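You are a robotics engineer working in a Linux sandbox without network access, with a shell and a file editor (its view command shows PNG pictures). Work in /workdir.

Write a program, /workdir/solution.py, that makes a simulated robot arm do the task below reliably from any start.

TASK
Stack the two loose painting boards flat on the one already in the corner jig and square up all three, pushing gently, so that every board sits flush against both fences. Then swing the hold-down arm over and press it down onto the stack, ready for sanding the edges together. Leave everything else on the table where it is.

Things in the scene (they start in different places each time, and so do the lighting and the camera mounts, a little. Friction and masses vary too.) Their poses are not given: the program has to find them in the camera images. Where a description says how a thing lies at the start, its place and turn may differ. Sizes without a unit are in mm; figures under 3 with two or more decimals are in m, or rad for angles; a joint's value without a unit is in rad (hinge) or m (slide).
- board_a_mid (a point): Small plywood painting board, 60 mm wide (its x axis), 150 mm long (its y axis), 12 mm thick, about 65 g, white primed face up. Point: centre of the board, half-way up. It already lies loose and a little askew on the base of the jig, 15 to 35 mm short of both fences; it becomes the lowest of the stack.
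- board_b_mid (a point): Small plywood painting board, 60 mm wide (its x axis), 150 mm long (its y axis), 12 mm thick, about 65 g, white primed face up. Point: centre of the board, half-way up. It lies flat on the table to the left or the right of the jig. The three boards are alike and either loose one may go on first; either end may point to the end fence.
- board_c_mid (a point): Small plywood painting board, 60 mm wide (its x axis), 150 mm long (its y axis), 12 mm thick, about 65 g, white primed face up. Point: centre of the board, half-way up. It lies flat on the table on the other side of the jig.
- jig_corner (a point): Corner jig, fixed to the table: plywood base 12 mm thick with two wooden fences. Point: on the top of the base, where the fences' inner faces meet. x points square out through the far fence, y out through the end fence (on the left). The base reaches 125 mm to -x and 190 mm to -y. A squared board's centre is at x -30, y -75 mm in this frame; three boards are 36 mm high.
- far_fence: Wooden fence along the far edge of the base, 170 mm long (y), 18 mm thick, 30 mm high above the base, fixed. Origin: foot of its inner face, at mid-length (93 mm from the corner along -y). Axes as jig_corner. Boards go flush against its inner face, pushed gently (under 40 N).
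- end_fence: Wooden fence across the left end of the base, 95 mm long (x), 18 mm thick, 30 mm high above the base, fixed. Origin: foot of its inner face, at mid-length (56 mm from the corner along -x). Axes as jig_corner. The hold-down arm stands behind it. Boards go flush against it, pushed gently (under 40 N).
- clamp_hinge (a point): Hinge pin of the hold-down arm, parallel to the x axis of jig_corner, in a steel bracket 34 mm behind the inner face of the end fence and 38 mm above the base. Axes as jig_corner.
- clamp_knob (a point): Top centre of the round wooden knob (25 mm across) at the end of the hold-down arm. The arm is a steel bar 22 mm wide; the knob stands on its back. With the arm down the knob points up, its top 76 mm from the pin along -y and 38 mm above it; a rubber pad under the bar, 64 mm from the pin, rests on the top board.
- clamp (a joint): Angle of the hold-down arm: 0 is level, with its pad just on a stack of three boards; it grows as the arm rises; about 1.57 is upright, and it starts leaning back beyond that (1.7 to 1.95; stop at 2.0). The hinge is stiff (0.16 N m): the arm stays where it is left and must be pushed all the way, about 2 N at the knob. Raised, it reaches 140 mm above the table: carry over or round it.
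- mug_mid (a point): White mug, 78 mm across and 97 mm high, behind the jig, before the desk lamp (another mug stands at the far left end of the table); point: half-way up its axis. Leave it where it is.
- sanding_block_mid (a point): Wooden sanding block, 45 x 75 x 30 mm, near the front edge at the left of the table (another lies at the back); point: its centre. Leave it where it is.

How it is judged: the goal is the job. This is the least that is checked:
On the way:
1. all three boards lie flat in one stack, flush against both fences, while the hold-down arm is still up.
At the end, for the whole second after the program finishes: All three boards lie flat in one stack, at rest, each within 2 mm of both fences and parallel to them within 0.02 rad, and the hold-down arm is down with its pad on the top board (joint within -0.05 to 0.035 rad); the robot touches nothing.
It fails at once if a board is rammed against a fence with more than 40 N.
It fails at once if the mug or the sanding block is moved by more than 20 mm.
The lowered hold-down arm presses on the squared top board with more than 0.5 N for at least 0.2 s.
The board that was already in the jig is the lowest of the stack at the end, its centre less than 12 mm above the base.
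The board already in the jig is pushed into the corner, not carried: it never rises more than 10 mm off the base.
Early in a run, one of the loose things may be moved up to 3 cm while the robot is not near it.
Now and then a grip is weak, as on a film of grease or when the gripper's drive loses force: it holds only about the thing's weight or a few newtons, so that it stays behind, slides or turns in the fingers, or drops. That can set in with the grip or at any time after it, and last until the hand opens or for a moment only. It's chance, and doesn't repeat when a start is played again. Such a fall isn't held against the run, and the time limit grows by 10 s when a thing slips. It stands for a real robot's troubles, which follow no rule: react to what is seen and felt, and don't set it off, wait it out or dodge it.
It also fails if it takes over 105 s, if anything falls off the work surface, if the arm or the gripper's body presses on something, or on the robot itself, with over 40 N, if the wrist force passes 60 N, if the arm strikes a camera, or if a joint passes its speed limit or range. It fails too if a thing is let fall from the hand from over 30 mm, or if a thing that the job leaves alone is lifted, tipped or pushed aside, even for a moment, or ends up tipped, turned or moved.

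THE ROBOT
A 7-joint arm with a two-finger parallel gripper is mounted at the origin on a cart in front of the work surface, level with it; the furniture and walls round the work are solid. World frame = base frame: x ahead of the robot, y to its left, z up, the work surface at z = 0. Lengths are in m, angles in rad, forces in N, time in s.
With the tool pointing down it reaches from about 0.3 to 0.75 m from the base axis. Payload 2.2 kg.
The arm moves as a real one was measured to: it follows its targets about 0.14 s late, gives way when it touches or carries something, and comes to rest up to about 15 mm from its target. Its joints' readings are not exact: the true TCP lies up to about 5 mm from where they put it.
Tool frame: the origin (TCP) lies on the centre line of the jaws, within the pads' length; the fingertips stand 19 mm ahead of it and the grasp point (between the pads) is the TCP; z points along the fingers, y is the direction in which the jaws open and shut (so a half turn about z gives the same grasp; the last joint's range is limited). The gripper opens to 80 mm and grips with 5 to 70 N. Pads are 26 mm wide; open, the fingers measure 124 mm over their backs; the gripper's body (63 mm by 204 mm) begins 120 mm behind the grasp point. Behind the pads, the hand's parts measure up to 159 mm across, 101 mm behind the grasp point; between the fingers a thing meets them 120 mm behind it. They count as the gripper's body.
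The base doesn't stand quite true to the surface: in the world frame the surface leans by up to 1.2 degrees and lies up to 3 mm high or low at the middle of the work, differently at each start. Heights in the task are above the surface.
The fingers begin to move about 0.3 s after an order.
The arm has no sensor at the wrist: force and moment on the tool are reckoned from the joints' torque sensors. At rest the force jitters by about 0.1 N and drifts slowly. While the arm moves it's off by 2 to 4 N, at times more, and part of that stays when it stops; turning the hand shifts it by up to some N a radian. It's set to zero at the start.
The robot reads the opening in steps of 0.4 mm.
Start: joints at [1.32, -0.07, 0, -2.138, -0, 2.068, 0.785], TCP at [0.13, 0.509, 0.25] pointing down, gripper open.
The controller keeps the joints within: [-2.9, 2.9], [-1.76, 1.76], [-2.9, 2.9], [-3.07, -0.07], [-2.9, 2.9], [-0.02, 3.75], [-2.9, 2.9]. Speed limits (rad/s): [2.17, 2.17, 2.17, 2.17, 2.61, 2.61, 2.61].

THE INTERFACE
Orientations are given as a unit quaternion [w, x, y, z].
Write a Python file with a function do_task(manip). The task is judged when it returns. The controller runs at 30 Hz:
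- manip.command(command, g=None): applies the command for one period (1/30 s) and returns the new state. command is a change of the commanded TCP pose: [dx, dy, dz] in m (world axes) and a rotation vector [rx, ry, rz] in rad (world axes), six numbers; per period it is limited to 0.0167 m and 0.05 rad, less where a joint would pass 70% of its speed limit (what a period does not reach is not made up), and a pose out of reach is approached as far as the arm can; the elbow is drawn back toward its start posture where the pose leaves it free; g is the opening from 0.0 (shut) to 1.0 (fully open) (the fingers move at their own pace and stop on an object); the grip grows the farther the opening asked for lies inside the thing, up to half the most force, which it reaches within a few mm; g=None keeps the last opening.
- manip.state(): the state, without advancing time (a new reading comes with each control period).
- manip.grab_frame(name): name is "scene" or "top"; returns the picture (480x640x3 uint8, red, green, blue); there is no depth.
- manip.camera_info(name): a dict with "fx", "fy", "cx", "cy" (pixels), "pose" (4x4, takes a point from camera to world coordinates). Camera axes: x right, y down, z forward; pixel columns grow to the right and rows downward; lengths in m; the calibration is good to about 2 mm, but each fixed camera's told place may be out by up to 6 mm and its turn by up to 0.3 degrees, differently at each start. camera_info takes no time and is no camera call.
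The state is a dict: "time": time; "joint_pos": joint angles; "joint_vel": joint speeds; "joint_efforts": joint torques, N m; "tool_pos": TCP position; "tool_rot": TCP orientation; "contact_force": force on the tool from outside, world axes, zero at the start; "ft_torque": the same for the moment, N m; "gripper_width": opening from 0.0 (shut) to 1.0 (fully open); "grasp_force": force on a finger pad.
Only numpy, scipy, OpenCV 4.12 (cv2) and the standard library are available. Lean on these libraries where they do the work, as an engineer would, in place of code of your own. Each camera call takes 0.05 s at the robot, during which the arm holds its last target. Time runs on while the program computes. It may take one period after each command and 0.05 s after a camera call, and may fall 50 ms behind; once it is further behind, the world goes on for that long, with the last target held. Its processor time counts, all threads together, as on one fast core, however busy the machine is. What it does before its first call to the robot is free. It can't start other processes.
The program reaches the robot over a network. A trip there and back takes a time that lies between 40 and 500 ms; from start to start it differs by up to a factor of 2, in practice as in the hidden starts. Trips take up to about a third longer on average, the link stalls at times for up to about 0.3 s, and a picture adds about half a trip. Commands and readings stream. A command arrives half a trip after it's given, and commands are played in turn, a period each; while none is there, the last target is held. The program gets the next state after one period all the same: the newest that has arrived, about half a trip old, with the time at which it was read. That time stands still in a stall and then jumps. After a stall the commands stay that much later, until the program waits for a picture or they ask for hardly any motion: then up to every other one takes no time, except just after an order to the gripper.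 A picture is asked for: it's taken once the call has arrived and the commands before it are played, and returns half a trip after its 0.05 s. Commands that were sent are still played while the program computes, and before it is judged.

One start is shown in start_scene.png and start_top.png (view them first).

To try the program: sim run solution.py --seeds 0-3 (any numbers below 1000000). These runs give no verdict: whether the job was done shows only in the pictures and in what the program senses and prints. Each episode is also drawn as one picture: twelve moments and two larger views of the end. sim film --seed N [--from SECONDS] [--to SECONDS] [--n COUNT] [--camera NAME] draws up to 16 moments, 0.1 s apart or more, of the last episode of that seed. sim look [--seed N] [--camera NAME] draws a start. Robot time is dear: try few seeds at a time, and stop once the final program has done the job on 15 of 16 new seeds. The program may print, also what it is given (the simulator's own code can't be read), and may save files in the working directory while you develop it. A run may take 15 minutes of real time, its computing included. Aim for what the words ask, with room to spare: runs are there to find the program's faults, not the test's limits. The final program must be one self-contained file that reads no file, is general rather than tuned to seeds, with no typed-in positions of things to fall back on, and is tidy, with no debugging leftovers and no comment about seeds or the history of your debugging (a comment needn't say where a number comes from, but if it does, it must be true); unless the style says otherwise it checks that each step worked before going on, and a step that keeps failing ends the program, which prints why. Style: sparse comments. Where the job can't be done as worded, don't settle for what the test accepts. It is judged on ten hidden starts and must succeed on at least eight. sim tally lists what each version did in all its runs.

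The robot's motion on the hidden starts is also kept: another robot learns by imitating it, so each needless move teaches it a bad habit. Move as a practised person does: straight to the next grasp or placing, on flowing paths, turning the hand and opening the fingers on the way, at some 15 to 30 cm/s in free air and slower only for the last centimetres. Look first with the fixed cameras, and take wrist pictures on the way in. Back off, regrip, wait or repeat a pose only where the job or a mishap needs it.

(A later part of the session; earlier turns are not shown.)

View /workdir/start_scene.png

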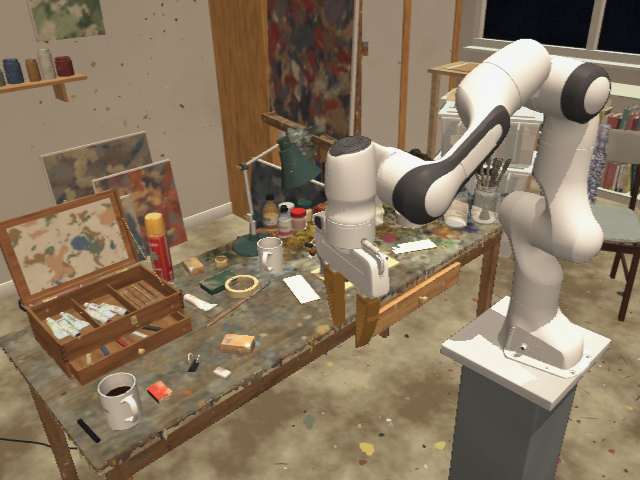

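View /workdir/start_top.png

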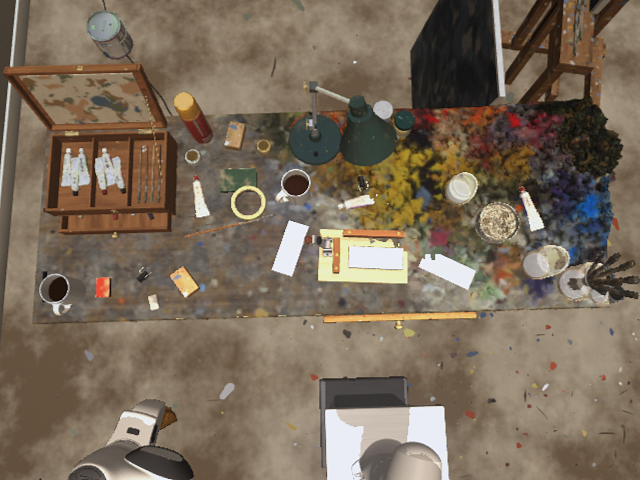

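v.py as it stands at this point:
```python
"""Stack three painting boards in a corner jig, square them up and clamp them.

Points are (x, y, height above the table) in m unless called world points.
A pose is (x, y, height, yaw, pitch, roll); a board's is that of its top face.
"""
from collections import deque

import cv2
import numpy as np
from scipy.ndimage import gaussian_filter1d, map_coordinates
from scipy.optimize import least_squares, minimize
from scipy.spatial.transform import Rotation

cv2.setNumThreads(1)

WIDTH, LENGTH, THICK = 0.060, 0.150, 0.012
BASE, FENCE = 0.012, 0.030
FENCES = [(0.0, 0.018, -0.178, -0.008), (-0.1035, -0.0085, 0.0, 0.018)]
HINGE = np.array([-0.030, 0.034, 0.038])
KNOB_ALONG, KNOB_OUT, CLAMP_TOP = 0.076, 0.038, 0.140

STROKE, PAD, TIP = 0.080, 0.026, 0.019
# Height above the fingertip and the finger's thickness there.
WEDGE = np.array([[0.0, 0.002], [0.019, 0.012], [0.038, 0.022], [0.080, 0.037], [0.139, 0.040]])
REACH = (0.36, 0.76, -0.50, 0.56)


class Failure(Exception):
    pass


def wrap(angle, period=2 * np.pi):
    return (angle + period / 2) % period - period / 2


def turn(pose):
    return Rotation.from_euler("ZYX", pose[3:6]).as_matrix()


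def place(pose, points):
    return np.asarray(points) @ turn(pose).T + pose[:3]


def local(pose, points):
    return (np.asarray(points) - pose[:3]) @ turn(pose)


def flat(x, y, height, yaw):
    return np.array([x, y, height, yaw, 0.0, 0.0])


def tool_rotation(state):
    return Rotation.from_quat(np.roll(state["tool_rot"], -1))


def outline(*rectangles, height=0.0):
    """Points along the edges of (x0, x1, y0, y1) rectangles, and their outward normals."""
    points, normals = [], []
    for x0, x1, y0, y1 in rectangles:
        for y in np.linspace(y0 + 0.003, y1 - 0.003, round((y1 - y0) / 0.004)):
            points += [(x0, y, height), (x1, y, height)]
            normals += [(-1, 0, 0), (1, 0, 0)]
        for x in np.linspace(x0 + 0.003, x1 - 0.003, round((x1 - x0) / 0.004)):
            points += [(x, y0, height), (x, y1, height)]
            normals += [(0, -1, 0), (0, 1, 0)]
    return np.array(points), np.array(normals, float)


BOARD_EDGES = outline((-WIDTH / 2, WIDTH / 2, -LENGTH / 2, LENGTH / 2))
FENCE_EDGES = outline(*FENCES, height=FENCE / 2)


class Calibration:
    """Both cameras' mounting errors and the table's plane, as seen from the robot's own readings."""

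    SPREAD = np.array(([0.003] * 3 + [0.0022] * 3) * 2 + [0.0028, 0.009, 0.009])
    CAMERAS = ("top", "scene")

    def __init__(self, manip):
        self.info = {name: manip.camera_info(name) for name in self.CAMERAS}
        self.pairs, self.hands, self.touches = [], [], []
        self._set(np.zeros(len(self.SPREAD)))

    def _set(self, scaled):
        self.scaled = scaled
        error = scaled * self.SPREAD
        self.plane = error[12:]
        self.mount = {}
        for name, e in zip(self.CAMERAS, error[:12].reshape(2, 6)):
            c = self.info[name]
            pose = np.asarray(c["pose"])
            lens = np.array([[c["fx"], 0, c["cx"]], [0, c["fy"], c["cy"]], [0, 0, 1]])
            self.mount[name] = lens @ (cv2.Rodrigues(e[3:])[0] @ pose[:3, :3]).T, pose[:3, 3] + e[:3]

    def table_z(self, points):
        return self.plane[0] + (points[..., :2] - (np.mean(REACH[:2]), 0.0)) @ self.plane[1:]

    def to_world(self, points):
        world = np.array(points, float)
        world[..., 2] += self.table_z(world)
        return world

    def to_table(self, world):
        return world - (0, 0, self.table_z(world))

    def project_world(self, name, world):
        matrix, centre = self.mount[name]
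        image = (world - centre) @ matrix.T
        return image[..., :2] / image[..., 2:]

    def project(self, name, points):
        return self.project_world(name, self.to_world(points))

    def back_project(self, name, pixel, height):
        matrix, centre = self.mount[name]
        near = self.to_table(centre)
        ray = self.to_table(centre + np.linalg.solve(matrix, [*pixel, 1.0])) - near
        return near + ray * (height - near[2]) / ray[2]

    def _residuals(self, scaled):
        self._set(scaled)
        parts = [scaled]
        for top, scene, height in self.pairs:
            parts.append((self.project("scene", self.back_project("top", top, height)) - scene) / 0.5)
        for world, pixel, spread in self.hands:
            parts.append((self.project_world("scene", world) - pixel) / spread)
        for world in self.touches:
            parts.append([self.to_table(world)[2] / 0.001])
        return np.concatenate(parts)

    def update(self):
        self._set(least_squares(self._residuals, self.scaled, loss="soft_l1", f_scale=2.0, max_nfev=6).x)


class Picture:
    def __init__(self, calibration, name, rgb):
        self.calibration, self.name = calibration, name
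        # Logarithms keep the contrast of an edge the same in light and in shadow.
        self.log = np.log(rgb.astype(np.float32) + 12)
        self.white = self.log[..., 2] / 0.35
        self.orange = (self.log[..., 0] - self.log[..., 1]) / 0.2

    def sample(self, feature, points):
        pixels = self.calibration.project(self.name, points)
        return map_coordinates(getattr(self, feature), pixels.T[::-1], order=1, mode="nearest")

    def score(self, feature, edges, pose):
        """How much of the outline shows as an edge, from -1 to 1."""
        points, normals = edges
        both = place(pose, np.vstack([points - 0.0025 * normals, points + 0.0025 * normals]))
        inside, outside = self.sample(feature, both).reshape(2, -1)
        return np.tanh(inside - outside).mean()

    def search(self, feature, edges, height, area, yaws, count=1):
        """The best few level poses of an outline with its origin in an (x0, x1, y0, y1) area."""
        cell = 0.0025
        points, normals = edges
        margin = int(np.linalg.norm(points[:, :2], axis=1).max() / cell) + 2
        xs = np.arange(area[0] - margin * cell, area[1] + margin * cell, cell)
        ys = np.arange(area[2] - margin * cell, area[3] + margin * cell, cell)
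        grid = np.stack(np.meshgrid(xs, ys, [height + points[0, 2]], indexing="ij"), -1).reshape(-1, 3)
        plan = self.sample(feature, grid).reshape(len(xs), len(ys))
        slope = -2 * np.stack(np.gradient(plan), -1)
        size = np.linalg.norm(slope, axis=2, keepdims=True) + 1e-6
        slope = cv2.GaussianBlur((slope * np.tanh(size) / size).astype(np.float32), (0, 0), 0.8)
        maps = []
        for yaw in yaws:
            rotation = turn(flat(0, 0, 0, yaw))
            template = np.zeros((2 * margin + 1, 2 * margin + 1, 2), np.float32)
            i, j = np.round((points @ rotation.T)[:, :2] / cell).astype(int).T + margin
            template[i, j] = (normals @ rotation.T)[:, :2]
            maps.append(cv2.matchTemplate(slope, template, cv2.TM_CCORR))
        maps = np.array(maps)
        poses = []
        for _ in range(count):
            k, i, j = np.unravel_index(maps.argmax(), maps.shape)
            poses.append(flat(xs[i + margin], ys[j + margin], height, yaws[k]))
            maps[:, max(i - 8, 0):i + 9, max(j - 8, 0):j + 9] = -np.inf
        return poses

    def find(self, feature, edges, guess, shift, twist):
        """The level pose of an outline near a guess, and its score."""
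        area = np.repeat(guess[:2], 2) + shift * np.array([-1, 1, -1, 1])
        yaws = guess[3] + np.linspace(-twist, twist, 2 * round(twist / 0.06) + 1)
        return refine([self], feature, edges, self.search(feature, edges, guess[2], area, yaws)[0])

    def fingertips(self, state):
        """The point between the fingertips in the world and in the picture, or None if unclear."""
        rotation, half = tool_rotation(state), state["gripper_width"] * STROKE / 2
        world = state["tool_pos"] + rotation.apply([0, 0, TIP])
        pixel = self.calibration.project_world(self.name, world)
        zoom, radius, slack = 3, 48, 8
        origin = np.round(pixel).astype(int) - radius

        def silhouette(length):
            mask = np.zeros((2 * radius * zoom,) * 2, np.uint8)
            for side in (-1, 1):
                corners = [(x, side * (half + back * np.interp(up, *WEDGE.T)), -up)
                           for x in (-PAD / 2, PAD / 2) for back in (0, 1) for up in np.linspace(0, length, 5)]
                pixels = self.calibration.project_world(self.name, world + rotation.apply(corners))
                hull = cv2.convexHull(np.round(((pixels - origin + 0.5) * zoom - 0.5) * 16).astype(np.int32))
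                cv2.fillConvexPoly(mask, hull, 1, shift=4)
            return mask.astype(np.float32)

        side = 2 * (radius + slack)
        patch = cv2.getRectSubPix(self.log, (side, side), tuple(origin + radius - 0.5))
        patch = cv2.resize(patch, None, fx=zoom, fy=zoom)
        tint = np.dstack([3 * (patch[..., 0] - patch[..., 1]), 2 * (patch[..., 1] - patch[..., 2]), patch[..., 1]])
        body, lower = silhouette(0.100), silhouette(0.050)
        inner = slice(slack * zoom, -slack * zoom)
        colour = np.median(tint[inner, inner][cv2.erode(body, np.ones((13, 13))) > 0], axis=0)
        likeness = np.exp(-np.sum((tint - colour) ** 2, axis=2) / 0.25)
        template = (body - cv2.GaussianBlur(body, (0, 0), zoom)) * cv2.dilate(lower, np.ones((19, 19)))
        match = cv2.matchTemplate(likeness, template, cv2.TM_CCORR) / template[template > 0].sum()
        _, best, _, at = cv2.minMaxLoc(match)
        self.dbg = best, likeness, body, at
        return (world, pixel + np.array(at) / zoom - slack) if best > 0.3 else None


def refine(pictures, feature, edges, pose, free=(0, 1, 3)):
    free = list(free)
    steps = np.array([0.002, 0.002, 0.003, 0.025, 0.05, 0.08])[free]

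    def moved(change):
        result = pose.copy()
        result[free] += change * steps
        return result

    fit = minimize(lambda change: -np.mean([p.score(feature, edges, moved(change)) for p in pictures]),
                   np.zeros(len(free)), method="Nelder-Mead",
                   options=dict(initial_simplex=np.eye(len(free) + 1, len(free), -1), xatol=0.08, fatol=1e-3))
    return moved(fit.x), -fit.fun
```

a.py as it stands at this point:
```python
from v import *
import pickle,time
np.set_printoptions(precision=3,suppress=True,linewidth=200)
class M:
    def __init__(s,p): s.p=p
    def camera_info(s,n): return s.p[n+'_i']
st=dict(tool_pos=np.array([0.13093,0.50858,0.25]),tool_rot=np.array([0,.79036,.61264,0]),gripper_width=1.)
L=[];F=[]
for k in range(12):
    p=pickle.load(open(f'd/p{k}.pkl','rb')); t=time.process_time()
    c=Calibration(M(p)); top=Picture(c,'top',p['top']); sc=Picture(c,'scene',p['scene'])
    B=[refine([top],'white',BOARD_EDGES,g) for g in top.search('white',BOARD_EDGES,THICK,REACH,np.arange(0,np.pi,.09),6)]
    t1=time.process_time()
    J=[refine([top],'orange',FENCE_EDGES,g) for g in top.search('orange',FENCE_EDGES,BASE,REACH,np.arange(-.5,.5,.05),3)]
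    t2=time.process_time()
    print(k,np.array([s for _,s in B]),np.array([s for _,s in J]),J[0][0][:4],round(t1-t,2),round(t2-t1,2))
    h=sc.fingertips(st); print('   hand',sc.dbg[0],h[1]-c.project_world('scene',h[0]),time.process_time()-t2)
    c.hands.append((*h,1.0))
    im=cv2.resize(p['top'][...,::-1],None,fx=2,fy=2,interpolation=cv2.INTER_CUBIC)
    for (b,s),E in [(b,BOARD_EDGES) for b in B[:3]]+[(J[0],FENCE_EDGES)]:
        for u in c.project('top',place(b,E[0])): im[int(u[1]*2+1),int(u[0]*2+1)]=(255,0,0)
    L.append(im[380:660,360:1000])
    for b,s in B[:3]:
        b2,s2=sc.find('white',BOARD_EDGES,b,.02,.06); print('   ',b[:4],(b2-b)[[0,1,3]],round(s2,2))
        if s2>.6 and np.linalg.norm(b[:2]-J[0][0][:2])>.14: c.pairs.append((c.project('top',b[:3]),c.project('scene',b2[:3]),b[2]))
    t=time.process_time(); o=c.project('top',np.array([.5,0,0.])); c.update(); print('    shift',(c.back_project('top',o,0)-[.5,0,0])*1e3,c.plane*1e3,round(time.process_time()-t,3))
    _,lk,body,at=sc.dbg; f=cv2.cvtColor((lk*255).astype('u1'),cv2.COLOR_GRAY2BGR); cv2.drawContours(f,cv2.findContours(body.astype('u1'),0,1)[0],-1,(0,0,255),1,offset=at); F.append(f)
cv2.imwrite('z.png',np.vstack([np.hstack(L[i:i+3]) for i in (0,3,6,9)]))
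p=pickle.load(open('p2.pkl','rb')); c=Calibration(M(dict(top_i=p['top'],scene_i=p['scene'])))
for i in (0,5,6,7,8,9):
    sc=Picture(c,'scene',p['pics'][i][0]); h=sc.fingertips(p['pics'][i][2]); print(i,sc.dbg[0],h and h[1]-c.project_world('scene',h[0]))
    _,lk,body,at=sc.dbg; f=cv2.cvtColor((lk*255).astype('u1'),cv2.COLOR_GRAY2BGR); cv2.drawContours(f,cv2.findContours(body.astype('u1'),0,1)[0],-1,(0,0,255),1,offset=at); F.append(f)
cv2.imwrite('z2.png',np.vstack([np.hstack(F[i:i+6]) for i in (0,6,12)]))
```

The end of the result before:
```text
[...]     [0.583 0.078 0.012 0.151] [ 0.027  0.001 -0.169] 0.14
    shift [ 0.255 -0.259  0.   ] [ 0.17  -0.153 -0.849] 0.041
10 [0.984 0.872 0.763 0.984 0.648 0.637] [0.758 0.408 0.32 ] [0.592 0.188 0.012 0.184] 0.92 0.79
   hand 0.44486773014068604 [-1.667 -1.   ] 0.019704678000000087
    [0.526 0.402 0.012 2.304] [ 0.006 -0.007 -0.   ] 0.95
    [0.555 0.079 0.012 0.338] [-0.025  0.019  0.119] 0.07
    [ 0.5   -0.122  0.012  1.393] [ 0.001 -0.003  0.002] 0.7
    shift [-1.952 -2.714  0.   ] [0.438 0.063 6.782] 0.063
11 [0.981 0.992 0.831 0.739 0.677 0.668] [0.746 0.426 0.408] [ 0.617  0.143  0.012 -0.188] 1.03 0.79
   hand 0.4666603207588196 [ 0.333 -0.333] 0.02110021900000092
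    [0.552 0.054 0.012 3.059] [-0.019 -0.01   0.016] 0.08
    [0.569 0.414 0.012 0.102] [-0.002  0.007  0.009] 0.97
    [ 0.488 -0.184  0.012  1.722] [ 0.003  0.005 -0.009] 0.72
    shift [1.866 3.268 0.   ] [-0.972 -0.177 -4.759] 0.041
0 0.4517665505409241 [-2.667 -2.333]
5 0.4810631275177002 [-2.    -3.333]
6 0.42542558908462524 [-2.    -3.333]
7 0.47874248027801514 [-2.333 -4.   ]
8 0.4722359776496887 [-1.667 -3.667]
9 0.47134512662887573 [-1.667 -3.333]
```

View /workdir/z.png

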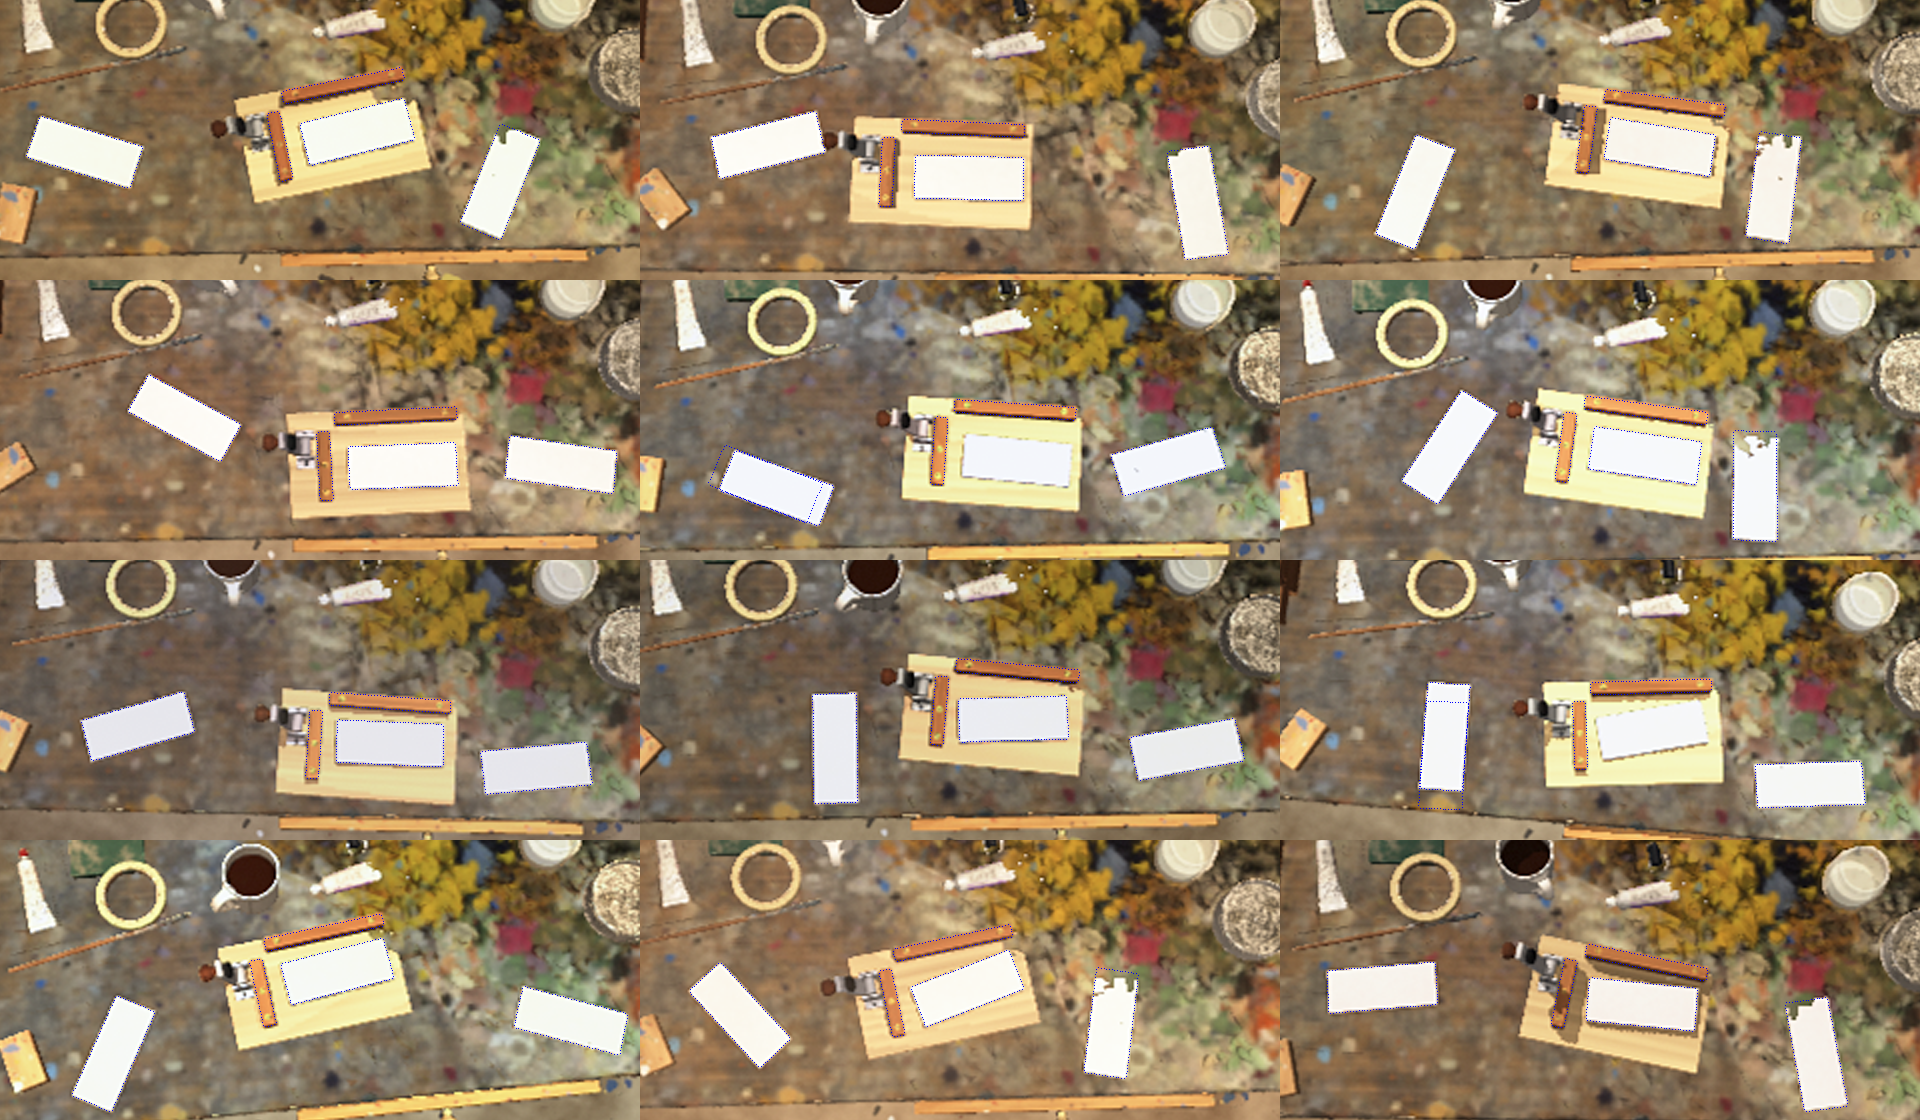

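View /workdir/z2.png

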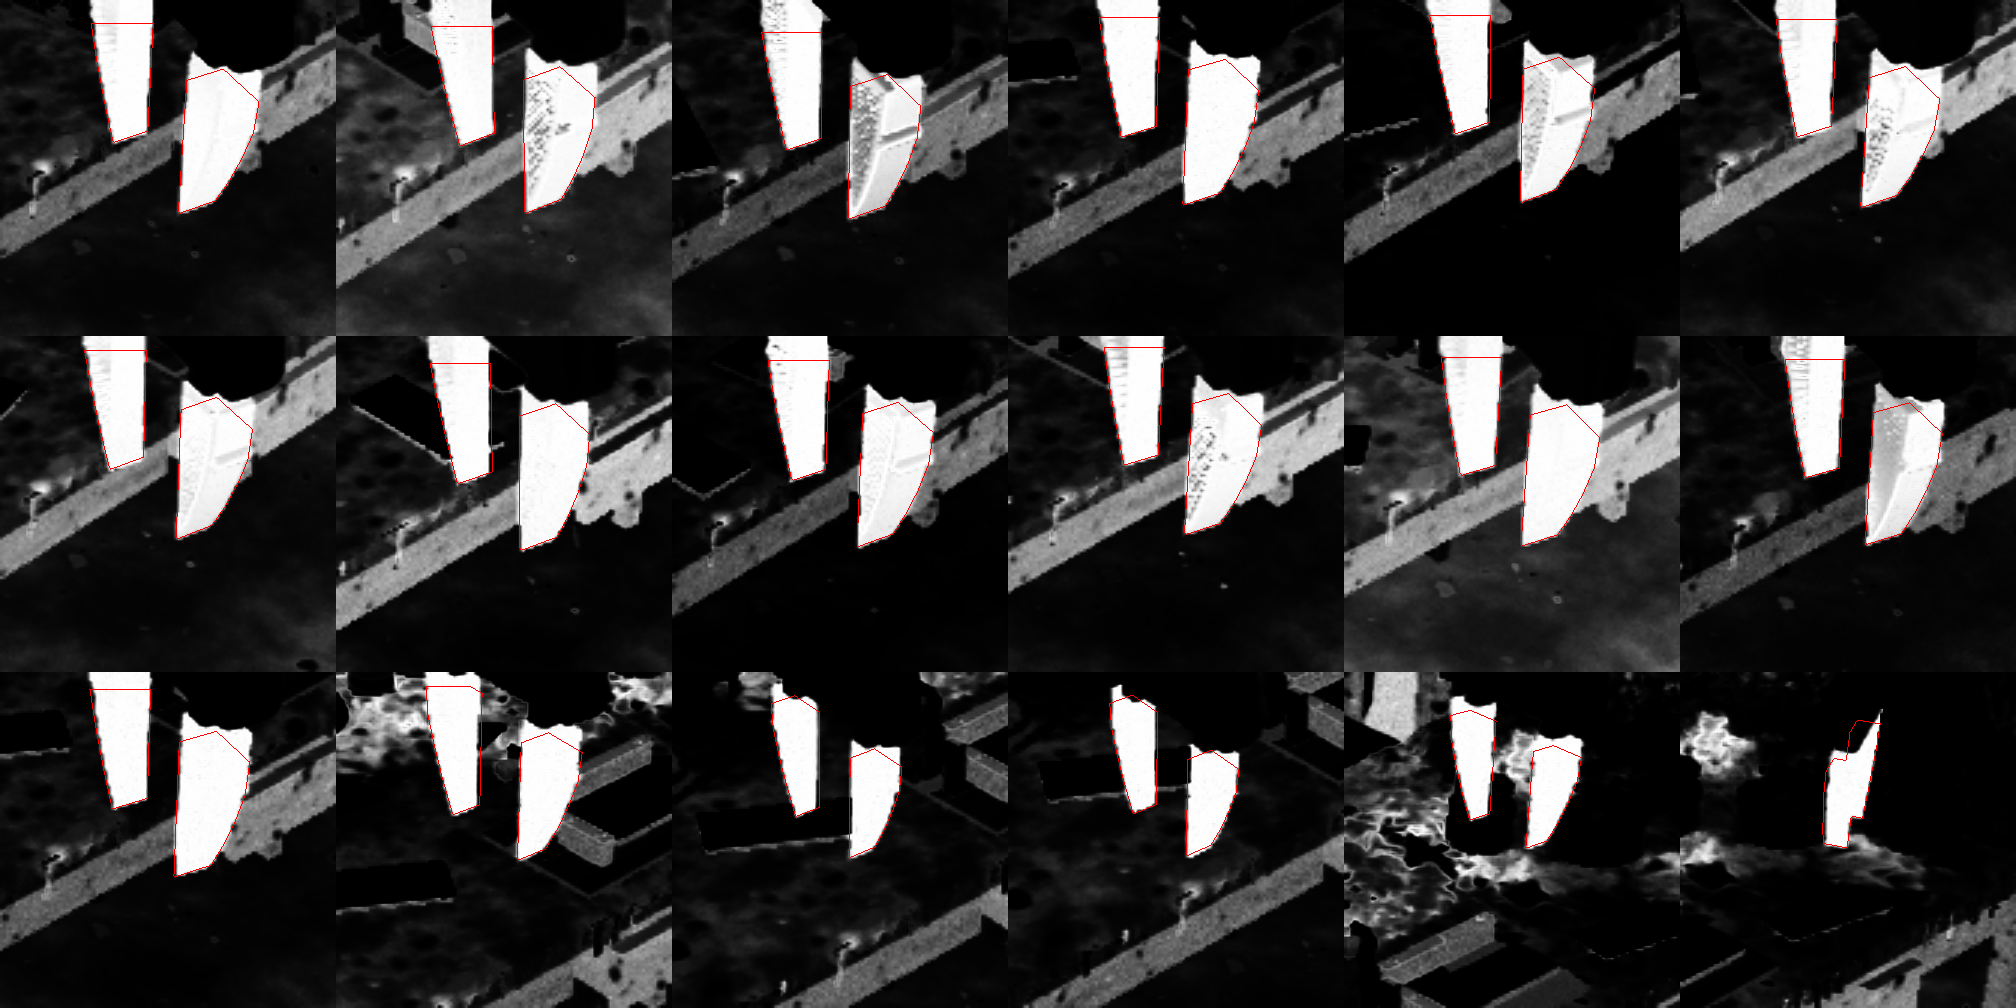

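```bash
cd /workdir; python3 - <<'E'
s=open('v.py').read()
a=s.index("    def search("); b=s.index("    def fingertips")
s=s[:a]+'''    def search(self, feature, edges, height, area, yaws, count=1):
        """The best few level poses of an outline with its origin in an (x0, x1, y0, y1) area."""
        cell = 0.004
        points, normals = edges
        margin = int(np.linalg.norm(points[:, :2], axis=1).max() / cell) + 2
        xs = np.arange(area[0] - margin * cell, area[1] + margin * cell, cell)
        ys = np.arange(area[2] - margin * cell, area[3] + margin * cell, cell)
        grid = np.stack(np.meshgrid(xs, ys, [height + points[0, 2]], indexing="ij"), -1).reshape(-1, 3)
        slope = -2 * np.array(np.gradient(self.sample(feature, grid).reshape(len(xs), len(ys))))
        size = np.hypot(*slope) + 1e-6
        slope *= np.tanh(size) / size
        rows, columns = len(xs) - 2 * margin, len(ys) - 2 * margin
        votes = np.zeros((len(yaws), rows, columns), np.float32)
        directions, kinds = np.unique(normals[:, :2], axis=0, return_inverse=True)
        for layer, yaw in zip(votes, yaws):
            rotation = turn(flat(0, 0, 0, yaw))[:2, :2]
            along = np.tensordot((directions @ rotation.T).astype(np.float32), slope, 1)
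            cells = np.round(points[:, :2] @ rotation.T / cell).astype(int) + margin
            for kind, (i, j) in zip(kinds.ravel().tolist(), cells.tolist()):
                layer += along[kind, i:i + rows, j:j + columns]
        poses = []
        for _ in range(count):
            k, i, j = np.unravel_index(votes.argmax(), votes.shape)
            poses.append(flat(xs[i + margin], ys[j + margin], height, yaws[k]))
            votes[:, max(i - 13, 0):i + 14, max(j - 13, 0):j + 14] = -np.inf
        return poses

    def find(self, feature, edges, guess, shift, twist):
        """The level pose of an outline near a guess, and its score."""
        area = np.repeat(guess[:2], 2) + shift * np.array([-1, 1, -1, 1])
        yaws = guess[3] + np.linspace(-twist, twist, 2 * round(twist / 0.06) + 1)
        return refine([self], feature, edges, self.search(feature, edges, guess[2], area, yaws)[0])

    def find_board(self, guess, shift=0.04, twist=0.3):
        return self.find("white", BOARD_EDGES, guess, shift, twist)

'''+s[b:]
s=s.replace("self.white = self.log[..., 2] / 0.35","self.white = (2 * self.log[..., 2] - self.log[..., 0]) / 0.5")
s=s.replace("        self.dbg = best, likeness, body, at\n","")
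s=s.replace("REACH = (0.36, 0.76, -0.50, 0.56)","REACH = (0.38, 0.68, -0.42, 0.54)")
s=s.replace('''    return Rotation.from_euler("ZYX", pose[3:6]).as_matrix()''','''    return Rotation.from_euler("ZYX", pose[3:]).as_matrix()''')
s=s.replace('''STROKE, PAD''','''STROKE, PAD''').replace("KNOB_ALONG, KNOB_OUT, CLAMP_TOP = 0.076, 0.038, 0.140","KNOB_ALONG, KNOB_OUT, KNOB_RADIUS = 0.076, 0.038, 0.0125\nSQUARED = np.array([-WIDTH / 2, -LENGTH / 2])")
s=s.replace("REACH = (","BODY = (0.102, 0.032)\nREACH = (")
s=s.replace('''-0.42, 0.54)
''','''-0.42, 0.54)

RATE = 30
FAST, BRISK, SLOW, CREEP = 0.27, 0.12, 0.035, 0.02
TURN_RATE = 1.25
HOVER = 0.045
TRIES = 4
''')
s+='''

def on_clamp(angle, along, out, x=0.0):
    """A point of the hold-down arm in the jig's frame."""
    c, s = np.cos(angle), np.sin(angle)
    return HINGE + (x, out * s - along * c, along * s + out * c)


def jig_points():
    """Points on the jig that the hand must clear, with the raised arm at any of its angles."""
    points = [outline(*FENCES, height=FENCE)[0][::3], outline((-0.125, 0.022, -0.190, 0.062))[0][::3],
              outline((-0.050, -0.010, 0.024, 0.046), height=0.048)[0][::3]]
    for angle in (1.7, 1.82, 1.95):
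        for side in (-1, 1):
            points.append([on_clamp(angle, along, out, 0.011 * side) for along, out in
                           [(0.03, 0.004), (0.05, 0.004), (0.064, -0.012), (0.07, 0.004), (0.088, 0.004), (0.088, -0.004)]])
        points.append([on_clamp(angle, KNOB_ALONG + up * KNOB_RADIUS, KNOB_OUT - KNOB_RADIUS * (1 - out), KNOB_RADIUS * x)
                       for x, up, out in [(-1, 0, 0), (1, 0, 0), (-0.7, 0, 0.7), (0.7, 0, 0.7), (0, 0, 1), (0, 1, 0), (0, 0.7, 0.7)]])
    return np.vstack(points)


JIG_POINTS = jig_points()


def clearance(obstacles, poses, opening, held=None):
    """For each fingertip pose, the gap between the obstacles and the hand with the board it may hold."""
    x, y, up = np.moveaxis(obstacles - poses[:, None, :3], -1, 0)
    c, s = np.cos(poses[:, 3:4]), np.sin(poses[:, 3:4])
    across, along = np.abs(c * x + s * y), c * y - s * x
    inside, length = opening / 2 - across, WEDGE[-1, 0]
    solids = [(np.maximum(inside, -inside - np.interp(up, *WEDGE.T)), np.abs(along) - PAD / 2, np.maximum(-up, up - length)),
              (across - BODY[0], np.abs(along) - BODY[1], length - up)]
    if held is not None:
        solids.append((across - WIDTH / 2, np.abs(along + held) - LENGTH / 2, np.maximum(-up, up - THICK)))
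    return np.linalg.norm(np.maximum(solids, 0), axis=1).min(axis=(0, 2))


def trajectory(start, legs, blend=0.085):
    """One pose per period through (pose, speed) legs, with the corners rounded."""
    knots, times = [start], [0.0]
    for pose, speed in legs:
        change = pose - knots[-1]
        times.append(times[-1] + max(np.linalg.norm(change[:3]) / speed, np.linalg.norm(change[3:]) / TURN_RATE, 1e-3))
        knots.append(pose)
    clock = np.arange(-2 * blend, times[-1] + 2 * blend + 1 / RATE, 1 / RATE)
    path = np.column_stack([np.interp(clock, times, column) for column in np.transpose(knots)])
    return gaussian_filter1d(path, blend * RATE, axis=0, mode="nearest", truncate=2.0)


def raised(pose, height):
    return pose + (0, 0, height, 0, 0, 0)


class Arm:
    """Moves the point between the fingertips; yaw is the direction in which the jaws open."""

    def __init__(self, manip, calibration):
        self.manip, self.calibration = manip, calibration
        self.state = manip.state()
        rotation = tool_rotation(self.state)
        self.sent = np.array(self.state["tool_pos"]), rotation
        jaw = rotation.apply([0, 1, 0])
        self.target = flat(*self.tip_world(), np.arctan2(jaw[1], jaw[0]))
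        self.recent = deque([self.target], maxlen=15)
        self.trim = np.zeros(6)
        self.opening = STROKE

    @property
    def pose(self):
        return np.r_[self.calibration.to_table(self.target[:3]), self.target[3:]]

    @property
    def width(self):
        return self.state["gripper_width"] * STROKE

    @property
    def force(self):
        return np.array(self.state["contact_force"])

    def tip_world(self):
        return self.state["tool_pos"] + tool_rotation(self.state).apply([0, 0, TIP])

    def tip(self):
        return self.calibration.to_table(self.tip_world())

    def _rotation(self, pose):
        slope = self.calibration.plane[1:]
        lean = Rotation.from_rotvec([slope[1], -slope[0], 0])
        return lean * Rotation.from_matrix(turn(pose) @ [[0, 1, 0], [1, 0, 0], [0, 0, -1]])

    def step(self, stiff=(1, 1, 1)):
        """One period. Along the stiff axes, what the lag does not explain is trimmed away."""
        rotation = Rotation.from_rotvec(self.trim[3:]) * self._rotation(self.target)
        position = self.target[:3] + self.trim[:3] - rotation.apply([0, 0, TIP])
        command = np.r_[position - self.sent[0], (rotation * self.sent[1].inv()).as_rotvec()]
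        command /= max(1, np.linalg.norm(command[:3]) / 0.014, np.linalg.norm(command[3:]) / 0.048)
        self.sent = self.sent[0] + command[:3], Rotation.from_rotvec(command[3:]) * self.sent[1]
        before = self.state["time"]
        self.state = self.manip.command(command, self.opening / STROKE)
        self.recent.append(self.target)
        if self.state["time"] > before:
            error = np.r_[self.target[:3] - self.tip_world(),
                          (self._rotation(self.target) * tool_rotation(self.state).inv()).as_rotvec()]
            lag = self.target - np.array(self.recent)
            lag[:, 3:] = lag[:, 3:4] * (0, 0, 1)
            error -= np.clip(error, lag.min(axis=0), lag.max(axis=0))
            limit = np.repeat([0.015, 0.06], 3)
            self.trim = np.clip(self.trim + 0.07 * np.clip(error, -limit / 2, limit / 2) * (*stiff, 1, 1, 1), -limit, limit)

    def follow(self, path, until=None, stiff=(1, 1, 1), opening=None):
        """Returns whether `until` ended the motion. A new opening is ordered once under way."""
        for count, pose in enumerate(path):
            if opening is not None and count == min(12, len(path) - 1):
                self.opening = opening
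            self.target = np.r_[self.calibration.to_world(pose[:3]), pose[3:]]
            self.step(stiff)
            if until and until():
                return True
        return False

    def move(self, *legs, **options):
        return self.follow(trajectory(self.pose, legs), **options)

    def hold(self, seconds, **options):
        return self.follow([self.pose] * round(seconds * RATE), **options)

    def look(self, name):
        rgb = self.manip.grab_frame(name)
        self.state = self.manip.state()
        return Picture(self.calibration, name, rgb)


class Job:
    def __init__(self, manip):
        self.calibration = Calibration(manip)
        self.arm = Arm(manip, self.calibration)
        self.jig = None
        self.stack = []  # poses in the jig's frame, lowest first
        self.loose = []

    def run(self):
        self.survey()
        mishaps = 0
        while len(self.stack) < 3:
            trouble = self.transfer()
            if trouble:
                print(trouble)
                mishaps += 1
                if mishaps >= TRIES:
                    raise Failure("the boards could not be stacked")
        self.repeat(self.square_up, "the stack could not be squared up")
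        self.repeat(self.lower_clamp, "the hold-down arm could not be pressed down")

    @staticmethod
    def repeat(step, reason):
        for _ in range(TRIES - 1):
            trouble = step()
            if not trouble:
                return
            print(trouble)
        raise Failure(reason)

    def from_jig(self, pose):
        return np.r_[place(self.jig, pose[:3]), pose[3] + self.jig[3], pose[4:]]

    def in_jig(self, pose):
        return flat(*local(self.jig, pose[:3]), wrap(pose[3] - self.jig[3], np.pi))

    def survey(self):
        top, scene = self.arm.look("top"), self.arm.look("scene")
        guess = top.search("orange", FENCE_EDGES, BASE, REACH, np.arange(-0.48, 0.5, 0.06))[0]
        self.jig, score = refine([top], "orange", FENCE_EDGES, guess)
        if score < 0.55:
            raise Failure("the jig was not found")
        first, score = top.find_board(self.from_jig(flat(*(SQUARED - 0.025), THICK, 0)))
        if score < 0.5:
            raise Failure("the board in the jig was not found")
        self.stack = [self.in_jig(first)]
        found = [refine([top], "white", BOARD_EDGES, guess)
                 for guess in top.search("white", BOARD_EDGES, THICK, REACH, np.arange(0, np.pi, 0.09), 4)]
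        for side in (1, -1):
            beside = [(pose, score) for pose, score in found if side * local(first, pose[:3])[1] * np.cos(first[3]) > 0.1]
            board, score = max(beside, key=lambda item: item[1], default=(None, 0))
            if score < 0.6:
                raise Failure("a loose board was not found")
            self.loose.append(board)
            self.pair_up(top, scene, board)
        pixels = [self.calibration.project("top", pose[:3]) for pose in [self.jig] + self.loose]
        self.note_hand(scene, spread=1.5)
        for pose, pixel in zip([self.jig] + self.loose, pixels):
            pose[:3] = self.calibration.back_project("top", pixel, pose[2])

    def pair_up(self, top, scene, board):
        """Ties the cameras together by a board that both see."""
        seen, score = scene.find_board(board, 0.028, 0.0)
        if score > 0.68:
            project = self.calibration.project
            self.calibration.pairs.append((project(top.name, board[:3]), project(scene.name, seen[:3]), board[2]))

    def note_hand(self, scene, spread=0.5):
        sighting = scene.fingertips(self.arm.state)
        if sighting:
            self.calibration.hands.append((*sighting, spread))
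        self.calibration.update()

    def route(self, goal, held=None, lift=0.02):
        """Legs of the shortest of a family of arches to the goal that clears the jig."""
        arm, obstacles = self.arm, place(self.jig, JIG_POINTS)
        start = arm.pose
        first, last = raised(start, lift), raised(goal, 0.02)
        opening = WIDTH if held is not None else max(arm.opening, 0.02)
        ends = clearance(obstacles, np.array([start, goal]), opening, held)
        arches = []
        for height in (0.072, 0.11, 0.145, 0.17):
            for leave in (0.4, 0.2, 0.0, -0.1):
                for arrive in (0.75, 0.9, 1.0):
                    arch = [first + share * (last - first) for share in (leave, arrive)]
                    arch[0][3:] = first[3:] + max(leave, 0) * (last - first)[3:]
                    arches.append([first] + [raised(pose, max(height - pose[2], 0)) for pose in arch] + [last])
        arches.sort(key=lambda arch: np.linalg.norm(np.diff(arch, axis=0)[:, :3], axis=1).sum())
        best = -np.inf, None
        for arch in arches:
            legs = list(zip(arch, (BRISK, FAST, FAST, FAST)))
            path = trajectory(start, legs + [(goal, BRISK)])[::3]
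            away = np.linalg.norm(path[:, None, :3] - [start[:3], goal[:3]], axis=2)
            needed = np.minimum(0.016, (0.7 * ends + 0.15 * away).min(axis=1))
            spare = (clearance(obstacles, path, opening, held) - needed).min()
            if spare > best[0]:
                best = spare, legs
            if spare >= 0:
                break
        return best[1]

    def plan_grasp(self, board):
        """The fingertip pose across a board, as near its middle as the jig allows, and that offset."""
        yaw = self.jig[3] + wrap(board[3] - self.jig[3], np.pi)
        if yaw > np.arctan2(board[1], board[0]) + 1.8:
            yaw -= np.pi
        frame = np.r_[board[:3], yaw, board[4:] * np.cos(yaw - board[3])]
        offsets = np.arange(-0.055, 0.056, 0.005)
        poses = np.array([np.r_[place(frame, (0, offset, -THICK)), frame[3:]] for offset in offsets])
        gaps = clearance(place(self.jig, JIG_POINTS), poses, STROKE)
        choice = np.argmax(np.minimum(gaps, 0.012) - 0.06 * np.abs(offsets))
        return poses[choice], offsets[choice]

    def transfer(self):
        """Takes the next loose board to the stack. Returns what went wrong, if anything."""
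        arm = self.arm
        grasp, _ = self.plan_grasp(self.loose[0])
        hover = raised(grasp, HOVER)
        arm.move(*self.route(hover, lift=0.03 * (arm.pose[2] < 0.1)), (hover, BRISK), opening=STROKE)
        scene = arm.look("scene")
        self.note_hand(scene)
        board, score = scene.find_board(self.loose[0], 0.045)
        print("hover", (board - self.loose[0]).round(4), score)
        if score > 0.45:
            self.loose[0] = board
        grasp, offset = self.plan_grasp(self.loose[0])
        grasp[3] = hover[3] + wrap(grasp[3] - hover[3], 2 * np.pi)
        sink = self.grip(grasp)
        if sink is None:
            return "the board was not gripped"
        return self.lay_down(offset, sink)

    def touch(self, direction, legs, threshold, armed, stiff):
        """Follows the legs until, once armed() holds, the force against the direction rises by the threshold."""
        arm, free = self.arm, deque([self.arm.force], maxlen=8)

        def felt():
            if not armed():
                free.append(arm.force)
                return False
            return (np.mean(free, axis=0) - arm.force) @ direction > threshold

        return arm.move(*legs, until=felt, stiff=stiff)

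    def grip(self, grasp):
        """Feels for the table, then closes. Returns how far the board hangs below the fingertips."""
        arm = self.arm
        legs = [(raised(grasp, 0.03), BRISK), (raised(grasp, 0.012), BRISK / 2), (raised(grasp, -0.025), SLOW)]
        if not self.touch((0, 0, -1), legs, 3.5, lambda: arm.tip()[2] < 0.022, (1, 1, 0)):
            return None
        floor = arm.tip_world()
        print("touch", arm.tip().round(4), (arm.tip() - grasp[:3]).round(4), offset if False else "")
        arm.opening = WIDTH - 0.012
        arm.follow(trajectory(arm.pose, [(np.r_[grasp[:2], arm.tip()[2] + 0.003, grasp[3:]], BRISK)], 0.04), stiff=(1, 1, 0))
        top = arm.look("top")
        arm.hold(1.2, until=lambda: arm.state["grasp_force"] > 15 or arm.width < WIDTH - 0.008)
        print("grip", arm.width, arm.state["grasp_force"], arm.tip_world() - floor)
        if abs(arm.width - WIDTH) > 0.004:
            return None
        self.calibration.touches.append(floor)
        self.calibration.update()
        self.review(top)
        return arm.tip()[2]

    def review(self, top):
        jig, score = refine([top], "orange", FENCE_EDGES, top.find("orange", FENCE_EDGES, self.jig, 0.012, 0.0)[0])
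        print("jig", (jig - self.jig).round(4), score, self.calibration.plane.round(4))
        if score > 0.5:
            self.jig = jig
        board, score = top.find_board(self.from_jig(self.stack[-1]))
        print("stack", self.stack[-1].round(4), self.in_jig(board).round(4), score)
        if score > 0.5:
            self.stack[-1] = self.in_jig(board)

    def lay_down(self, offset, sink):
        arm, below = self.arm, self.stack[-1]
        spot = raised(below, THICK)
        spot[0] = min(spot[0], SQUARED[0] - 0.022 + offset * np.sin(spot[3]))
        spot[1] = min(spot[1], SQUARED[1] - 0.012)
        board = self.from_jig(spot)
        board[3] = arm.pose[3] + wrap(board[3] - arm.pose[3], np.pi) if False else board[3]
        goal = np.r_[place(board, (0, offset, sink - THICK)), board[3:]]
        legs = self.route(goal, held=offset) + [(raised(goal, 0.006), BRISK / 2), (raised(goal, -0.004), SLOW)]
        if arm.move(*legs, until=lambda: arm.width < WIDTH - 0.006):
            return "the board slipped out of the fingers"
        arm.opening = WIDTH + 0.009
        arm.hold(1.5, until=lambda: arm.width > WIDTH + 0.003, stiff=(1, 1, 0))
        print("laid", (arm.tip() - goal[:3]).round(4), arm.force.round(1), offset, sink)
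        self.stack.append(spot)
        self.loose.pop(0)

    def square_up(self):
        """With one open finger at the stack's end and one at its side, pushes it into the corner."""
        arm = self.arm
        end_reach = WIDTH / 2 + 0.001
        jaw = np.array([end_reach, -np.sqrt(STROKE ** 2 - end_reach ** 2)]) / STROKE
        forward = np.array([-jaw[1], jaw[0]])
        home = np.array([-WIDTH + end_reach, -LENGTH]) - jaw * STROKE / 2 - forward * PAD / 2

        def at(shift, height=0.005):
            return self.from_jig(flat(*(home + shift), height, np.arctan2(jaw[1], jaw[0])))

        def behind():
            return np.min([pose[:2] - SQUARED - 0.015 * abs(pose[3]) for pose in self.stack], axis=0) - 0.010

        above = 3 * THICK + 0.016
        clear = arm.pose.copy()
        clear[2] = BASE + above
        arm.move((clear, BRISK), (at(behind(), above), FAST), opening=STROKE)
        scene = arm.look("scene")
        self.note_hand(scene)
        board, score = scene.find_board(self.from_jig(self.stack[-1]))
        print("top board", self.stack[-1].round(4), self.in_jig(board).round(4), score)
        if score > 0.5:
            self.stack[-1] = self.in_jig(board)

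        x_axis, y_axis, _ = turn(self.jig).T
        arm.move((at(behind(), 0.02), BRISK), (at(behind()), BRISK / 2))
        free = arm.force
        tell = lambda n: print(n, (local(self.jig, arm.tip()) - (*home, 0)).round(4), (local(self.jig, arm.pose[:3]) - (*home, 0)).round(4),
                               ((free - arm.force) @ turn(self.jig)).round(1),
                               np.degrees((tool_rotation(arm.state) * arm._rotation(arm.target).inv()).as_rotvec()).round(2))
        soft = (0, 0, 1)
        tell("start")
        if not arm.move((at((-0.004, -0.008)), SLOW), (at((0.03, -0.008)), CREEP), stiff=soft,
                        until=lambda: (free - arm.force) @ x_axis > 6):
            return "the far fence was not felt"
        tell("x")
        x = local(self.jig, arm.tip())[0] - home[0]
        if not arm.move((at((x + 0.006, 0.0)), SLOW), (at((x + 0.006, 0.04)), CREEP), stiff=soft,
                        until=lambda: (free - arm.force) @ y_axis > 11):
            return "the end fence was not felt"
        tell("y")
        y = local(self.jig, arm.tip())[1] - home[1]
        arm.move((at((x + 0.013, y + 0.012)), SLOW), stiff=soft)
        arm.hold(0.2, stiff=soft)
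        tell("both")
        felt = local(self.jig, arm.tip())[:2] - home
        arm.follow(trajectory(arm.pose, [(at(felt - 0.010), BRISK)], 0.04), stiff=soft)
        if np.abs(felt).max() > 0.008:
            return "the stack stopped short of the corner"
        self.jig[:3] = place(self.jig, (*felt, 0))
        self.stack = [flat(*SQUARED, THICK * level, 0) for level in (1, 2, 3)]

    def lower_clamp(self):
        """Rolls the knob over with the nearly shut fingers, then presses it down."""
        arm = self.arm

        def at(angle):
            # The fingers' leading corner follows the knob's top: below it at first, beyond it at last.
            lower = np.interp(angle, (0.9, 1.57, 2.1), (0, 0.008, 0.004))
            beyond = np.interp(angle, (0, 0.6), (0.011, 0))
            return self.from_jig(flat(*(on_clamp(angle, KNOB_ALONG, KNOB_OUT) + (0, PAD / 2 - beyond, -lower)), 0))

        start = self.from_jig(flat(HINGE[0], 0.130, 0.092, 0))
        arm.move(*self.route(start, lift=0.04), (start, BRISK), opening=0.011)
        top = arm.look("top")
        jig, score = refine([top], "orange", FENCE_EDGES, self.jig)
        board, score2 = top.find_board(self.from_jig(self.stack[-1]), 0.02, 0.12)
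        print("check", score, score2, (local(jig, board[:3])[:2] - SQUARED).round(4), wrap(board[3] - jig[3], np.pi))
        down = at(0)
        legs = [(at(angle), 0.09) for angle in np.linspace(1.9, 0.1, 13)] + [(down, SLOW), (raised(down, -0.03), SLOW)]
        free = arm.force
        pressed = arm.move(*legs, stiff=(0, 0, 0), until=lambda: (arm.force - free)[2] > 8)
        arm.hold(0.3, stiff=(0, 0, 0))
        short = arm.tip()[2] - down[2]
        print("clamp", pressed, (arm.tip() - down[:3]).round(4), arm.force - free)
        arm.move((raised(down, 0.07), BRISK))
        if not pressed or abs(short) > 0.006:
            return "the hold-down arm is not down"


def do_task(manip):
    try:
        Job(manip).run()
    except Failure as failure:
        print("Stopped:", failure)
'''
open('solution.py','w').write(s)
E
cat > wrap.txt <<'E'


import pickle as _pk, os as _os
class _M:
    def __init__(s,m): s.m=m; s.log=[]; s.pics=[]; s.job=None
    def state(s): return s.m.state()
    def camera_info(s,n): return s.m.camera_info(n)
    def grab_frame(s,n):
        f=s.m.grab_frame(n); s.pics.append((n,f,s.m.state())); return f
    def command(s,c,g=None):
        st=s.m.command(c,g); a=s.job.arm; s.log.append((st,a.target.copy(),a.trim.copy(),g)); return st
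def do_task(manip):
    import traceback, builtins
    np.set_printoptions(suppress=True,linewidth=200)
    m=_M(manip); j=m.job=Job(m)
    globals()['print']=lambda *a: builtins.print('%.1f'%j.arm.state['time'],*a)
    try: j.run()
    except Exception: traceback.print_exc(); builtins.print(traceback.format_exc())
    print('END'); n=len(m.log)
    a=j.arm; p=a.pose; p[2]=max(p[2],.2); a.move((p,FAST),(flat(.3,.0,.25,-1.2),FAST)); a.hold(.3)
    top=a.look('top'); sc=a.look('scene')
    jig,s1=top.find('orange',FENCE_EDGES,j.jig,.012,.06); b,s2=top.find_board(j.from_jig(flat(*SQUARED,.036,0)))
    print('FINAL',round(s1,2),round(s2,2),((local(jig,b[:3])[:2]-SQUARED)*1e3).round(1),round(wrap(b[3]-jig[3],np.pi),4))
    key='%.4f'%manip.camera_info('top')['pose'][0,3]; print('key',key)
    _os.makedirs('r',exist_ok=True)
    _pk.dump(dict(log=m.log[:n],pics=m.pics,top_i=m.camera_info('top'),scene_i=m.camera_info('scene'),jig=jig,scaled=j.calibration.scaled),open(f'r/{key}.pkl','wb'))
E
cat > go.sh <<'E'
cat solution.py wrap.txt > dev.py; sim run dev.py --seeds $1
E
cat > a.py <<'E'
from solution import *
import pickle,time
np.set_printoptions(precision=3,suppress=True,linewidth=200)
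st=dict(time=0,tool_pos=np.array([0.13093,0.50858,0.25]),tool_rot=np.array([0,.79036,.61264,0]),gripper_width=1.)
class M:
    def __init__(s,p): s.p=p
    def camera_info(s,n): return s.p[n+'_i']
    def grab_frame(s,n): return s.p[n]
    def state(s): return st
for k in range(12):
    j=Job(M(pickle.load(open(f'd/p{k}.pkl','rb')))); t=time.process_time(); j.survey(); t1=time.process_time()
    g,o=j.plan_grasp(j.loose[0]); g2,o2=j.plan_grasp(j.loose[1])
    j.route(raised(g,HOVER),lift=0); t2=time.process_time(); j.arm.target=g; L=j.route(raised(j.from_jig(j.stack[0]),0),held=o)
    print(k,round(t1-t,2),round(t2-t1,2),round(time.process_time()-t2,2),len(j.calibration.pairs),j.stack[0][:4],j.loose[0][:4],j.loose[1][:4],round(o,3),round(o2,3),L[1][0][2],L[2][0][2])
E
python3 a.py
```

```text
0 0.41 0.01 0.04 2 [-0.057 -0.099  0.012  0.043] [0.538 0.43  0.012 2.831] [ 0.487 -0.142  0.012  1.15 ] -0.0 -0.0 0.17 0.17000000000000004
1 0.38 0.01 0.05 2 [-0.059 -0.104  0.012  0.019] [0.573 0.387 0.012 0.248] [ 0.494 -0.207  0.012  1.693] -0.0 -0.0 0.17 0.17
2 0.4 0.01 0.03 2 [-0.053 -0.094  0.012 -0.034] [0.496 0.373 0.012 1.179] [ 0.488 -0.129  0.012  1.378] -0.0 -0.0 0.17 0.17
3 0.4 0.01 0.05 2 [-0.061 -0.099  0.012 -0.009] [0.569 0.305 0.012 2.632] [ 0.496 -0.22   0.012  2.984] -0.0 -0.0 0.17 0.17000000000000004
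4 0.45 0.01 0.04 2 [-0.062 -0.1    0.012 -0.033] [0.483 0.367 0.012 2.78 ] [ 0.51  -0.182  0.012  0.246] -0.0 -0.0 0.17000000000000004 0.17
5 0.4 0.01 0.04 1 [-0.052 -0.1    0.012 -0.01 ] [0.558 0.311 0.012 0.973] [ 0.491 -0.107  0.012  1.503] -0.0 -0.0 0.17 0.17
6 0.33 0.01 0.04 2 [-0.047 -0.097  0.012  0.025] [0.52  0.356 0.012 0.299] [ 0.474 -0.204  0.012  0.111] -0.0 -0.0 0.17 0.17
7 0.35 0.01 0.04 1 [-0.058 -0.092  0.012  0.122] [0.492 0.26  0.012 1.582] [ 0.483 -0.224  0.012  0.165] -0.0 -0.0 0.17 0.17
8 0.33 0.01 0.03 2 [-0.051 -0.092  0.012  0.144] [0.507 0.335 0.012 1.592] [ 0.482 -0.18   0.012  0.112] -0.0 -0.0 0.17 0.17000000000000004
9 0.39 0.01 0.04 2 [-0.048 -0.099  0.012  0.036] [0.501 0.4   0.012 1.08 ] [ 0.481 -0.239  0.012  2.776] -0.0 -0.0 0.17 0.17
10 0.41 0.01 0.03 2 [-0.058 -0.099  0.012  0.155] [0.525 0.399 0.012 2.302] [ 0.499 -0.124  0.012  1.395] -0.0 -0.0 0.17 0.17000000000000004
11 0.38 0.01 0.05 2 [-0.049 -0.098  0.012  0.107] [0.571 0.417 0.012 0.103] [ 0.49  -0.181  0.012  1.721] -0.0 -0.0 0.17 0.17000000000000004
```

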